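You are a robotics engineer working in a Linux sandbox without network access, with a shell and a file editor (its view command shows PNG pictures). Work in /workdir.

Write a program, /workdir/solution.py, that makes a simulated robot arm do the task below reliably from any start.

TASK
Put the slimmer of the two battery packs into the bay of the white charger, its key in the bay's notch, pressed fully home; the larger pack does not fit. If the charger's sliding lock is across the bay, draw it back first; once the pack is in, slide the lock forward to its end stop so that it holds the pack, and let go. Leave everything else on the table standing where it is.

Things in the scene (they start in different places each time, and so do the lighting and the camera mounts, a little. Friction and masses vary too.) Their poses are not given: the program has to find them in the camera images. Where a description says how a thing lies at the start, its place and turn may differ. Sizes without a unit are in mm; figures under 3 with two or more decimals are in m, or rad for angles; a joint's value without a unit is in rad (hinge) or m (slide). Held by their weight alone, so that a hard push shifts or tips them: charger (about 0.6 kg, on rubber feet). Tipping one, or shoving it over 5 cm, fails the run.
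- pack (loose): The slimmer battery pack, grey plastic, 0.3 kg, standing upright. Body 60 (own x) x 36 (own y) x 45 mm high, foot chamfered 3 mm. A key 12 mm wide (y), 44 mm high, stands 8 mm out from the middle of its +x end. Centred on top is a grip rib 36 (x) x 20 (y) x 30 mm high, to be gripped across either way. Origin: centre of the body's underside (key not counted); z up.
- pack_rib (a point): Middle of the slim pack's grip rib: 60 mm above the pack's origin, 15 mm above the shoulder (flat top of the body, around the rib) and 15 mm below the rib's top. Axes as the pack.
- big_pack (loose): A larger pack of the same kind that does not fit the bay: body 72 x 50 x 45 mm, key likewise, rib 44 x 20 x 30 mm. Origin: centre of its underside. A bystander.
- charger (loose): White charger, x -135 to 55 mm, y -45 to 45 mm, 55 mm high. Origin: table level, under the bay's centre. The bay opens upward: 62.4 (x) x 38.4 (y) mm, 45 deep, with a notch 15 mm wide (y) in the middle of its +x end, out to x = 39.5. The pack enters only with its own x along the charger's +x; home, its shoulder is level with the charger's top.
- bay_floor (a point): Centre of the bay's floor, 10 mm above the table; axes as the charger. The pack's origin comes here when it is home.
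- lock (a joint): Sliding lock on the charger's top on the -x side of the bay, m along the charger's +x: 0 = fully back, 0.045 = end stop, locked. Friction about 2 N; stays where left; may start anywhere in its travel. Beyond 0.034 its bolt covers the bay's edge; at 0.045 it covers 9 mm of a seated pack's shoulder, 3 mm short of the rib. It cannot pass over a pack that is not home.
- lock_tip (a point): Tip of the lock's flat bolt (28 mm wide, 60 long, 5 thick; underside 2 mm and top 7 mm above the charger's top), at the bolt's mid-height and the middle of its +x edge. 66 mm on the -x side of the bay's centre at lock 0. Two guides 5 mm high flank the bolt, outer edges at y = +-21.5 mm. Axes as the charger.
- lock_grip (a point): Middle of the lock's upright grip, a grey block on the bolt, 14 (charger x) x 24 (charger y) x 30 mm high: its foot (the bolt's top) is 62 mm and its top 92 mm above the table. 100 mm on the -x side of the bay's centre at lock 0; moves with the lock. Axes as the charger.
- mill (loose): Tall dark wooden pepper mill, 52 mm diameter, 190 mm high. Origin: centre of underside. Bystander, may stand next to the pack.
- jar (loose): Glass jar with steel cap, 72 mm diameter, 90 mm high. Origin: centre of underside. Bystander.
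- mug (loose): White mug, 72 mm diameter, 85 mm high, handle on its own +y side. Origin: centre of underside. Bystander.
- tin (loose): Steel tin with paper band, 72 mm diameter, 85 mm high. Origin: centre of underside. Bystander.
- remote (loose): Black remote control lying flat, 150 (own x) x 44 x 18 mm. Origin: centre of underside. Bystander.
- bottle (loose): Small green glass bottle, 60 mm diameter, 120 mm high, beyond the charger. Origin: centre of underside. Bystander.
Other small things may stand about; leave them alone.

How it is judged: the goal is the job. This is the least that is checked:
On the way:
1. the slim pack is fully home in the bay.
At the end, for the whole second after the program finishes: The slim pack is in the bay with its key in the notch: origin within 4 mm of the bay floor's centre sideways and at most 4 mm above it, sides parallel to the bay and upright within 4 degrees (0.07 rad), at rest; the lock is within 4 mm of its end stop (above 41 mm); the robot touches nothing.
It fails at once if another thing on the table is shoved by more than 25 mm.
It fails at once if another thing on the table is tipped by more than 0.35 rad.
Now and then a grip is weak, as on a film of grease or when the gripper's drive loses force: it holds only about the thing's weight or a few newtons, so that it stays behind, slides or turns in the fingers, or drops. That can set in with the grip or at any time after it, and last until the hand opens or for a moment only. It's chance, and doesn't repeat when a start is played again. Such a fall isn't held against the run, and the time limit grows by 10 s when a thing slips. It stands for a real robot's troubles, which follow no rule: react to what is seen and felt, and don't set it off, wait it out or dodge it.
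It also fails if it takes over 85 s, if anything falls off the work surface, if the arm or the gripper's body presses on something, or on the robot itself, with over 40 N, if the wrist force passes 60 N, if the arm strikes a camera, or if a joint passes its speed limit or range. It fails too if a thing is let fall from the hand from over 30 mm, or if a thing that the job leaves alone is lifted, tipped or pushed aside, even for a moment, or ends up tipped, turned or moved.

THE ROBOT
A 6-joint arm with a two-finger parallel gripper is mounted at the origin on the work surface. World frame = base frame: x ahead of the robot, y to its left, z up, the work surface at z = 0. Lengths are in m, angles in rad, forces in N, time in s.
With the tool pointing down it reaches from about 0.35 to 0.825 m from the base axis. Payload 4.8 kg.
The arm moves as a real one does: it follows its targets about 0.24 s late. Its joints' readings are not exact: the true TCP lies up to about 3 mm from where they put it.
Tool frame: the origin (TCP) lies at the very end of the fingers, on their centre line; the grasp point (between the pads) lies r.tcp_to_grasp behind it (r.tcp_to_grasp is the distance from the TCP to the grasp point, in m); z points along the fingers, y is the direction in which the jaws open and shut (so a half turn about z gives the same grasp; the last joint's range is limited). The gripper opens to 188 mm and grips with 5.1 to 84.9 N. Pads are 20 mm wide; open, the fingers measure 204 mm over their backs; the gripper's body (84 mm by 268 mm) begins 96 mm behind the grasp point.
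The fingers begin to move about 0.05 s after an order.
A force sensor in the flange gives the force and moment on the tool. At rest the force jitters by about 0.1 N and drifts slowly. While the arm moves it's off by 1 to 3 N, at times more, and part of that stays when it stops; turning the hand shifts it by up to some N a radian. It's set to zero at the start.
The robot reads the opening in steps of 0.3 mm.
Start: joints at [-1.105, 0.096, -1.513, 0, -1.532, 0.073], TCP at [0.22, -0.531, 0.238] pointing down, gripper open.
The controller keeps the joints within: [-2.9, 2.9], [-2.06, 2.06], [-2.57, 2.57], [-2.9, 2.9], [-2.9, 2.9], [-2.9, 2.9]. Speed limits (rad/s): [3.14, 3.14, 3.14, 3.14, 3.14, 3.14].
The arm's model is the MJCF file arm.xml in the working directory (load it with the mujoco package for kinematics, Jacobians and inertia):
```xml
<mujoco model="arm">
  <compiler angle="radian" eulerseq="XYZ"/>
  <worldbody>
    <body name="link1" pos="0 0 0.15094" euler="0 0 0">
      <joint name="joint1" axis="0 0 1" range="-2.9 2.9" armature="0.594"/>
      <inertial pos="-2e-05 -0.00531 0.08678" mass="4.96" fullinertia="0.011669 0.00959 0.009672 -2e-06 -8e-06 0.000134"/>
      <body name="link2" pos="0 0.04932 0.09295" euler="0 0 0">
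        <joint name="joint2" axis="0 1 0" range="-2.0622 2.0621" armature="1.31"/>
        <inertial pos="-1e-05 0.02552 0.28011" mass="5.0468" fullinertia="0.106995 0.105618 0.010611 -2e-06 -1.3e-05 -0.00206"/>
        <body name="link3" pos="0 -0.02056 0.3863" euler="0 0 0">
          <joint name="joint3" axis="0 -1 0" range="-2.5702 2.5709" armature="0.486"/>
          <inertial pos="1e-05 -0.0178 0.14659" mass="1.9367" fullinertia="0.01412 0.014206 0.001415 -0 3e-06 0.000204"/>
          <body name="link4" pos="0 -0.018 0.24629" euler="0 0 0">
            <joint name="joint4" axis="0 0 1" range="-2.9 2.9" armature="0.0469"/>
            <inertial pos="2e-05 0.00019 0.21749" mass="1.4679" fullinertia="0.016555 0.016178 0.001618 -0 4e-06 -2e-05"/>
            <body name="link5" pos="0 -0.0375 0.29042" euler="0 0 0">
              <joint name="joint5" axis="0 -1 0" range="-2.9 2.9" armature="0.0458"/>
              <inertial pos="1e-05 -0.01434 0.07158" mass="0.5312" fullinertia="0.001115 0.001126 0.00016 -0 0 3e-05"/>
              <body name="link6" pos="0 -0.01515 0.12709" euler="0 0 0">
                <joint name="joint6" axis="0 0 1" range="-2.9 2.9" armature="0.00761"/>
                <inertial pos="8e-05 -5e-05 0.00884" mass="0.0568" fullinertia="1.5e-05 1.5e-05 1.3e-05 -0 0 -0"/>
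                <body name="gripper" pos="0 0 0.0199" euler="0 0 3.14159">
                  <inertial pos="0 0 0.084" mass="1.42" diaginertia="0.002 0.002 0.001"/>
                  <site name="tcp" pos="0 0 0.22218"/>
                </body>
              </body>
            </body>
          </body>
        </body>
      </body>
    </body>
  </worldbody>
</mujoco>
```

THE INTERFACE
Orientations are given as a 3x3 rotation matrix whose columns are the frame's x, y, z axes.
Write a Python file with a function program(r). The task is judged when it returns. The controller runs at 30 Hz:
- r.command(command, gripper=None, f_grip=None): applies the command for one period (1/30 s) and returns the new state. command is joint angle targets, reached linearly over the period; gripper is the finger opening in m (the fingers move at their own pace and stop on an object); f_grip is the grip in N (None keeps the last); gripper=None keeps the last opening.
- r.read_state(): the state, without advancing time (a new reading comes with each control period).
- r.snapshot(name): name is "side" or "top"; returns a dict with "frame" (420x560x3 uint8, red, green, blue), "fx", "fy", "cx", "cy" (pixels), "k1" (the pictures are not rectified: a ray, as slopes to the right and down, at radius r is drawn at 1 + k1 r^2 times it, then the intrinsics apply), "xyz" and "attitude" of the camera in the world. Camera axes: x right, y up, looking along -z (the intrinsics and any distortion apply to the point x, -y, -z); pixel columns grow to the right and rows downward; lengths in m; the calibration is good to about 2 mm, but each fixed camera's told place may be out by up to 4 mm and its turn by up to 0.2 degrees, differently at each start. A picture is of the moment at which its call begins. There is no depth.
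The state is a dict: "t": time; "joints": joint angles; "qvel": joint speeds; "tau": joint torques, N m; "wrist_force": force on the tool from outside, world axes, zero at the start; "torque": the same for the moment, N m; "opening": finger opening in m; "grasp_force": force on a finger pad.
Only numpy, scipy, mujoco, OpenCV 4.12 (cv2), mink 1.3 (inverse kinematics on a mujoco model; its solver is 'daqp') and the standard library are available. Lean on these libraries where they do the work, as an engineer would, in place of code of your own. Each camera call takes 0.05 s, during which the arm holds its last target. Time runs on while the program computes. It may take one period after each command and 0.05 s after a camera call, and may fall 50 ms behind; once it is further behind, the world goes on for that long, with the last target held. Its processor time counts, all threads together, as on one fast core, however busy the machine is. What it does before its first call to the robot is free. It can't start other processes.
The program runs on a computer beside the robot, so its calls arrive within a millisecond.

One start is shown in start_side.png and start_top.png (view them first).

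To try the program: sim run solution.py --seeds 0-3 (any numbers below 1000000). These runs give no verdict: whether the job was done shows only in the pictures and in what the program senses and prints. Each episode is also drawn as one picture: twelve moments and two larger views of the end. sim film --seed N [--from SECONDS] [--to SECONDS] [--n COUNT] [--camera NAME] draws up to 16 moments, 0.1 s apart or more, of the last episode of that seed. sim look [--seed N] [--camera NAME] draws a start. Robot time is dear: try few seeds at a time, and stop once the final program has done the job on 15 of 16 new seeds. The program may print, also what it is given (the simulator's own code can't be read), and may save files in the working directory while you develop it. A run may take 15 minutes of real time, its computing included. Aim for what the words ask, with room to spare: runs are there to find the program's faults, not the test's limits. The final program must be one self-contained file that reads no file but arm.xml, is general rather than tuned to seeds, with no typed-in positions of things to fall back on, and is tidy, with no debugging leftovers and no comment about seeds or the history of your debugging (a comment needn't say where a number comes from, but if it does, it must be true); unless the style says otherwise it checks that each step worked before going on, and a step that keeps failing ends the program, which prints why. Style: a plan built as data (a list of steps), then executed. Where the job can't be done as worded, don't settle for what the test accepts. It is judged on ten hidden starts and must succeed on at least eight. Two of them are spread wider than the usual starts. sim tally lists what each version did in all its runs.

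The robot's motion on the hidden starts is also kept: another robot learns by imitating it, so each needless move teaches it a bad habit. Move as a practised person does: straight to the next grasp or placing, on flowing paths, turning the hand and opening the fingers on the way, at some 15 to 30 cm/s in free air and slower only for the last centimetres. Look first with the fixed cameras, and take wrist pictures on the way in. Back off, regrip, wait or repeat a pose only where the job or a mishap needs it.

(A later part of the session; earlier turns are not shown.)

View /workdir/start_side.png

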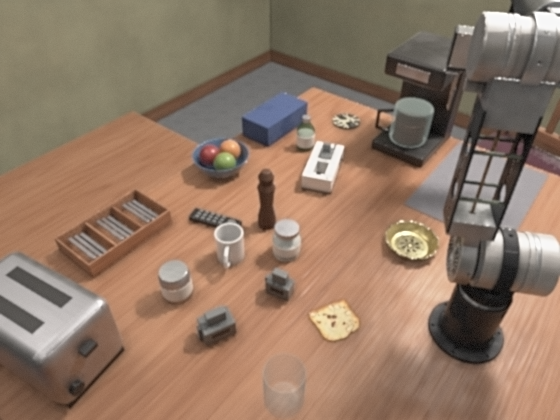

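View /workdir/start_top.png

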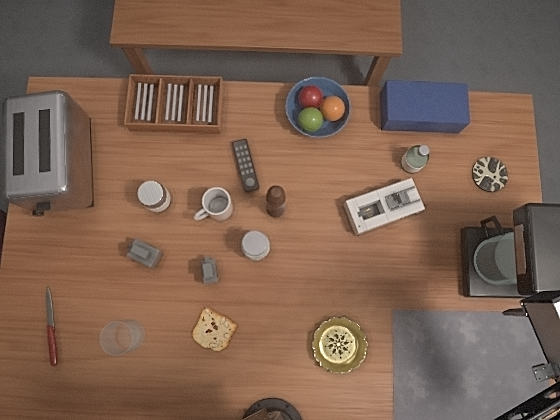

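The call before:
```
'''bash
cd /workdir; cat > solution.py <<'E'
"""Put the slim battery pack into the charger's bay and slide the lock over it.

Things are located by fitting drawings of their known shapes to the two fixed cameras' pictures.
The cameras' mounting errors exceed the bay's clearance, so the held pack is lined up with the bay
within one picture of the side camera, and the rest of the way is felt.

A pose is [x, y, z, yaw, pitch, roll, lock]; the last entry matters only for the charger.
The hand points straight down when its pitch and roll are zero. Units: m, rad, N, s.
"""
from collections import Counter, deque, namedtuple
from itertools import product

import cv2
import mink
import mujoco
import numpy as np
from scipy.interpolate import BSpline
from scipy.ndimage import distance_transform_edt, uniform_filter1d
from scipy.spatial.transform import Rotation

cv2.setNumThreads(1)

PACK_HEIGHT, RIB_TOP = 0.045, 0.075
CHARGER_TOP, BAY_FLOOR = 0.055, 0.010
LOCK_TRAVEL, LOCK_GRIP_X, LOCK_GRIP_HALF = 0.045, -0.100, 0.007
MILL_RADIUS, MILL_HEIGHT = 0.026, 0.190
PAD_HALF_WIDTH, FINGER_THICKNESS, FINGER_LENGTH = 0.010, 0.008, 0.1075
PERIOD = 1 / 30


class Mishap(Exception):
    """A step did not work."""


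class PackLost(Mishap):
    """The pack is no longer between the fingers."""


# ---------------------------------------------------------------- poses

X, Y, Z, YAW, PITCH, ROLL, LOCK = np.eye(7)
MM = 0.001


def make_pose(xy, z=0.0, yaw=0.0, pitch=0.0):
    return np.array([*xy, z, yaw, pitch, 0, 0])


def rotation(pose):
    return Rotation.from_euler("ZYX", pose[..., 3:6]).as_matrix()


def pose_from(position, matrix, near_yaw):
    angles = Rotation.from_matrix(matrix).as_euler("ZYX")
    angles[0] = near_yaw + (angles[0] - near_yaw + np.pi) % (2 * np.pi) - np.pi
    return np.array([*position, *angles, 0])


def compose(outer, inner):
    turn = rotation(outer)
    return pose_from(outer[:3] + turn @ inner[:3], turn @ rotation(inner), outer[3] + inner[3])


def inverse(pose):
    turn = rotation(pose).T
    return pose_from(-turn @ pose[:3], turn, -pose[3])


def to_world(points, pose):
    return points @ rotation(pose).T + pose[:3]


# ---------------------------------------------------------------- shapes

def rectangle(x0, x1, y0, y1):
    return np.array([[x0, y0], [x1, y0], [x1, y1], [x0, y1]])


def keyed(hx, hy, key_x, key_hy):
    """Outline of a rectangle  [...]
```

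View /workdir/pics/z.png

```text
0 0.63 0.02 [ 3.1 -0.5  6.7  0.3] w0.02 pitch 0.00 0.00 q6 [ 1.5 -1.5 -1.7] [top 236 mill 57 T3.5 c15] [top 183 mill 57 T3.0 c12] [top 133 mill 317 T1.7 c14]
1 0.56 0.02 [2.5 0.2 3.6 0.1] w0.02 pitch 0.00 0.00 q6 [-0.2  0.8  0.7] [top 236 mill 111 T3.1 c13] [top 183 mill 111 T2.2 c11] [top 133 mill 266 T1.7 c14]
2 0.59 0.02 [1.4 0.1 5.4 0.4] w0.036 pitch -0.35 0.00 q6 [ 1.7 -0.7  0.2  0. ] [top 291 mill 370 T3.1 c14] [top 135 mill 39 T3.5 c11] [top 188 mill 33 T2.9 c11] [top 133 mill 257 T1.8 c14]
3 0.54 0.02 [ 0.7 -0.2  3.6  0.2] w0.036 pitch 0.00 0.00 q6 [ 1.   2.6 -0.5 -0.7] [top 291 mill 269 T2.9 c15] [top 130 mill 30 T2.6 c11] [top 183 mill 36 T3.1 c11] [top 133 mill 152 T1.7 c13]
4 0.73 0.02 [ 1.8 -0.4  3.6  0.1] w0.02 pitch 0.00 0.00 q6 [1.7 0.7 1.8 1.6] [top 291 mill 326 T3.1 c14] [top 130 mill 155 T2.6 c12] [top 183 mill 154 T2.7 c11] [top 133 mill 278 T1.7 c15]
5 0.55 0.02 [ 1.1 -0.1  3.6  0.3] w0.02 pitch 0.00 0.00 q6 [ 1.3 -0.8  1.4  1.2] [top 291 mill 355 T3.0 c14] [top 130 mill 116 T2.8 c12] [top 183 mill 116 T2.8 c11] [top 133 mill 305 T1.7 c14]
6 0.59 0.02 [0.7 0.4 2.2 0. ] w0.02 pitch 0.00 0.00 q6 [2.2 1.3 1.1] [top 236 mill 82 T4.1 c14] [top 183 mill 58 T3.3 c12] [top 133 mill 87 T1.7 c14]
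7 0.59 0.02 [ 1.7 -0.1  5.4  0.8] w0.02 pitch 0.00 0.00 q6 [-0.4 -1.6 -1.7] [top 236 mill 63 T4.3 c12] [top 183 mill 80 T3.4 c13] [top 133 mill 139 T1.7 c14]
8 0.57 0.02 [ 1.4 -0.2  3.6  0.1] w0.02 pitch 0.00 0.00 q6 [ 0.8  0.9 -2.3 -2.4] [top 291 mill 467 T3.0 c14] [top 130 mill 57 T2.6 c11] [top 183 mill 57 T3.1 c11] [top 133 mill 420 T1.7 c13]
9 0.60 0.02 [4.4 0.6 3.6 0.2] w0.02 pitch 0.00 0.00 q6 [-0.8  1.   0.8] [top 236 mill 59 T4.2 c13] [top 183 mill 75 T3.4 c11] [top 133 mill 91 T1.7 c14]
10 0.57 0.02 [3.4 0.5 3.6 0.4] w0.02 pitch 0.00 0.00 q6 [1.  1.6 1.4] [top 236 mill 55 T3.9 c14] [top 183 mill 31 T3.3 c11] [top 133 mill 263 T1.7 c13]
11 0.62 0.02 [2.7 0.6 3.6 0.3] w0.02 pitch 0.00 0.00 q6 [ 2.  -1.6 -1.8] [top 236 mill 143 T4.1 c14] [top 183 mill 76 T3.7 c11] [top 133 mill 196 T1.7 c14]
12 0.57 0.02 [1.2 0.5 6.1 1.2] w0.02 pitch 0.00 0.00 q6 [1.5 2.  1.6 1.4] [top 291 mill 203 T3.2 c15] [top 130 mill 32 T3.2 c12] [top 183 mill 69 T3.4 c13] [top 133 mill 149 T1.7 c14]
13 0.57 0.02 [ 1.8 -0.2  2.2  0.4] w0.02 pitch 0.00 0.00 q6 [ 1.4  2.6 -1.7 -1.9] [top 291 mill 353 T3.0 c14] [top 130 mill 47 T3.7 c14] [top 183 mill 64 T4.1 c15] [top 133 mill 311 T1.7 c14]
14 0.57 0.02 [1.8 0.2 2.2 0.3] w0.036 pitch 0.00 0.00 q6 [-1.   1.8  2.2  2.1] [top 291 mill 198 T3.0 c14] [top 130 mill 47 T3.8 c12] [top 183 mill 42 T3.9 c13] [top 133 mill 147 T1.7 c14]
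15 0.58 0.02 [1.8 0.3 6.1 0.3] w0.02 pitch 0.00 0.00 q6 [2.5 1.8 1.6] [top 271 mill 71 T4.4 c15] [top 183 mill 88 T2.6 c11] [top 133 mill 92 T1.7 c14]
16 0.54 0.02 [3.  0.3 2.2 0.2] w0.02 pitch -0.35 0.00 q6 [1.4 2.5 1.4 1.3] [top 291 mill 160 T3.2 c14] [top 135 mill 33 T2.9 c12] [top 188 mill 27 T2.8 c13] [top 133 mill 76 T1.8 c14]
17 0.56 0.02 [ 4.5 -0.3  2.2  0.8] w0.02 pitch 0.00 0.00 q6 [2.1 1.3 1.2] [top 236 mill 56 T4.3 c14] [top 183 mill 31 T3.3 c12] [top 133 mill 174 T1.7 c14]
18 0.59 0.02 [1.6 0.2 7.3 0.4] w0.02 pitch 0.00 0.00 q6 [ 1.6  0.6 -1.5 -1.6] [top 291 mill 296 T3.1 c14] [top 130 mill 110 T2.2 c12] [top 183 mill 107 T2.6 c12] [top 133 mill 253 T1.7 c14]
19 0.62 0.02 [ 3.  -0.8  2.2  0.7] w0.02 pitch 0.00 0.00 q6 [-0.4  1.8  1.5] [top 271 mill 71 T4.9 c15] [top 183 mill 46 T3.7 c12] [top 133 mill 235 T1.7 c15]
20 0.66 0.02 [ 1.8 -0.1  2.2  0.4] w0.02 pitch 0.00 0.00 q6 [0.9 1.  0.8] [top 236 mill 44 T4.2 c14] [top 183 mill 58 T3.2 c11] [top 133 mill 387 T1.7 c14]
21 0.57 0.02 [3.7 0.4 2.2 0.1] w0.036 pitch 0.00 0.00 q6 [-0.4  0.1 -0.1] [top 271 mill 43 T4.2 c14] [top 183 mill 24 T2.9 c13] [top 133 mill 188 T1.7 c14]
22 0.53 0.02 [ 1.  -0.   3.6  0.8] w0.02 pitch 0.35 0.00 q6 [-1.3 -1.9 -2.1] [top 236 mill 32 T4.0 c13] [top 188 mill 24 T2.4 c15] [top 133 mill 29 T1.8 c14]
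23 0.57 0.02 [ 2.3 -0.5  7.8  0.3] w0.036 pitch 0.00 0.00 q6 [ 0.9  0.  -0.2] [top 236 mill 303 T3.0 c14] [top 183 mill 310 T2.1 c12] [top 133 mill 367 T1.7 c14]
24 0.53 0.02 [5.3 0.1 2.2 0.8] w0.02 pitch 0.00 0.00 q6 [ 1.  -0.1  1.1  0.9] [top 291 mill 544 T2.7 c14] [top 130 mill 187 T2.5 c12] [top 183 mill 187 T2.5 c11] [top 133 mill 495 T1.7 c14]
25 0.54 0.02 [ 0.8 -0.1  5.4  0.1] w0.02 pitch 0.00 0.00 q6 [ 0.3 -1.8 -2. ] [top 236 mill 147 T3.4 c14] [top 183 mill 147 T2.5 c11] [top 133 mill 412 T1.7 c14]
26 0.56 0.02 [2.6 0.1 6.7 0.3] w0.02 pitch 0.00 0.00 q6 [1.4 1.  0.9] [top 236 mill 81 T3.6 c14] [top 183 mill 86 T3.0 c11] [top 133 mill 207 T1.7 c14]
27 0.53 0.02 [3.6 0.1 3.6 0.3] w0.02 pitch 0.00 0.25 q6 [ 1.7 -2.  -2.1] [top 236 mill 125 T4.0 c14] [top 183 mill 141 T3.7 c11] [top 133 mill 553 T1.8 c14]
28 0.55 0.02 [ 0.3 -0.   3.6  0.2] w0.02 pitch -0.35 0.00 q6 [ 1.7 -1.2 -1.3] [top 236 mill 58 T3.6 c13] [top 188 mill 39 T3.1 c13] [top 133 mill 18 T1.8 c14]
29 0.55 0.02 [ 2.8 -0.3  7.3  0.2] w0.02 pitch 0.00 0.00 q6 [ 1.3  1.9 -1.7 -1.9] [top 291 mill 183 T2.9 c14] [top 130 mill 47 T3.0 c12] [top 183 mill 30 T3.4 c11] [top 133 mill 133 T1.7 c14]
30 0.58 0.02 [ 2.7 -0.1  2.2  0.3] w0.02 pitch 0.00 0.00 q6 [ 1.  -0.5  1.1  0.9] [top 291 mill 520 T2.8 c15] [top 130 mill 54 T3.3 c12] [top 183 mill 54 T3.4 c12] [top 133 mill 479 T1.7 c14]
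31 0.54 0.02 [ 3.1 -0.   2.2  0. ] w0.036 pitch 0.00 0.00 q6 [-0.2 -0.2 -0.4] [top 236 mill 48 T3.2 c13] [top 183 mill 44 T2.4 c12] [top 133 mill 44 T1.7 c14]
32 0.57 0.02 [1.6 0.1 2.2 0.5] w0.036 pitch 0.00 0.00 q6 [ 1.3  0.8 -0.2 -0.3] [top 291 mill 455 T2.9 c15] [top 130 mill 44 T3.3 c12] [top 183 mill 65 T3.1 c11] [top 133 mill 328 T1.7 c14]
33 0.70 0.02 [2.5 0.2 3.6 0.1] w0.02 pitch 0.00 0.00 q6 [ 1.2 -0.6  1.3  1.1] [top 291 mill 244 T2.7 c14] [top 130 mill 85 T3.1 c12] [top 183 mill 97 T3.1 c11] [top 133 mill 192 T1.7 c14]
34 0.53 0.02 [1.1 0.4 2.2 0.3] w0.02 pitch 0.00 0.00 q6 [ 1.  -0.3  1.   0.9] [top 291 mill 378 T2.9 c14] [top 130 mill 122 T2.3 c12] [top 183 mill 122 T2.4 c11] [top 133 mill 339 T1.7 c14]
35 0.56 0.02 [2.  0.2 3.6 0.1] w0.036 pitch 0.17 0.00 q6 [ 2.5 -0.8 -1. ] [top 236 mill 26 T3.9 c14] [top 185 mill 26 T3.3 c12] [top 133 mill 321 T1.7 c14]
36 0.51 0.02 [  0.4 179.8   2.2   0.2] w0.02 pitch 0.17 0.00 q6 [ 0.1 -1.9 -2. ] [top 236 mill 29 T3.6 c13] [top 185 mill 39 T2.6 c11] [top 133 mill 276 T1.7 c14]
37 0.57 0.02 [0.5 0.1 3.6 0. ] w0.02 pitch 0.00 0.00 q6 [ 0.3 -2.  -2.2] [top 236 mill 57 T4.0 c14] [top 183 mill 56 T2.8 c11] [top 133 mill 76 T1.7 c14]
38 0.48 0.02 [ 1.2 -0.4  3.6  0.2] w0.036 pitch -0.17 0.00 q6 [ 0.8 -2.7 -0.7  0.7] [top 291 mill 434 T2.6 c14] [top 132 mill 37 T4.1 c11] [top 185 mill 39 T3.6 c11] [top 133 mill 324 T2.1 c14]
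39 0.51 0.02 [ 0.7 -0.1  2.2  0.4] w0.02 pitch 0.00 0.00 q6 [ 1.8 -1.8 -1.9] [top 271 mill 122 T3.4 c15] [top 163 mill 122 T3.1 c16] [top 113 mill 314 T1.6 c15]
40 0.58 0.02 [ 3.6 -0.1  3.6  0.2] w0.02 pitch 0.00 0.00 q6 [-0.6  1.7  1.5] [top 236 mill 29 T3.9 c14] [top 183 mill 71 T3.2 c11] [top 133 mill 109 T1.7 c14]
41 0.56 0.02 [  4.2  -0.2 167.9   0.3] w0.02 pitch 0.00 0.00 q6 [-1.2  0.9  0.8] [top 236 mill 217 T3.6 c14] [top 183 mill 203 T2.7 c11] [top 133 mill 343 T1.7 c14]
42 0.51 0.02 [ 0.9 -0.2  2.2  0.5] w0.02 pitch 0.00 0.25 q6 [ 0.7  0.4 -2.3 -2.4] [top 291 mill 461 T2.7 c15] [top 130 mill 35 T3.3 c12] [top 183 mill 37 T3.4 c12] [top 133 mill 429 T1.8 c14]
43 0.56 0.02 [ 2.7 -0.3  2.2  0.1] w0.036 pitch 0.00 0.00 q6 [ 2.5 -0.8 -0.9] [top 271 mill 60 T3.9 c15] [top 183 mill 60 T3.2 c12] [top 133 mill 346 T1.7 c14]
44 0.57 0.02 [ 2.3 -0.3  2.2  0.1] w0.02 pitch -0.17 0.00 q6 [ 0.6  0.1 -2.5 -2.6] [top 291 mill 238 T3.1 c14] [top 132 mill 31 T2.5 c11] [top 185 mill 23 T2.9 c14] [top 133 mill 221 T1.7 c14]
45 0.57 0.02 [ 2.2 -0.3  6.7  0.3] w0.02 pitch 0.00 0.25 q6 [ 0.6  1.7 -2.5 -2.6] [top 291 mill 302 T2.6 c15] [top 130 mill 45 T3.3 c13] [top 183 mill 78 T3.9 c12] [top 133 mill 264 T1.8 c14]
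46 0.52 0.02 [ 0.8 -0.1  3.6  0.1] w0.02 pitch 0.00 0.00 q6 [2.5 1.  0.9] [top 236 mill 107 T3.9 c14] [top 183 mill 66 T3.1 c11] [top 133 mill 150 T1.7 c14]
47 0.60 0.02 [3.6 0.3 6.7 0.9] w0.02 pitch 0.00 0.00 q6 [1.8 2.2 1.9 1.6] [top 291 mill 201 T3.2 c14] [top 130 mill 47 T2.9 c11] [top 183 mill 56 T2.9 c11] [top 133 mill 151 T1.7 c13]
```

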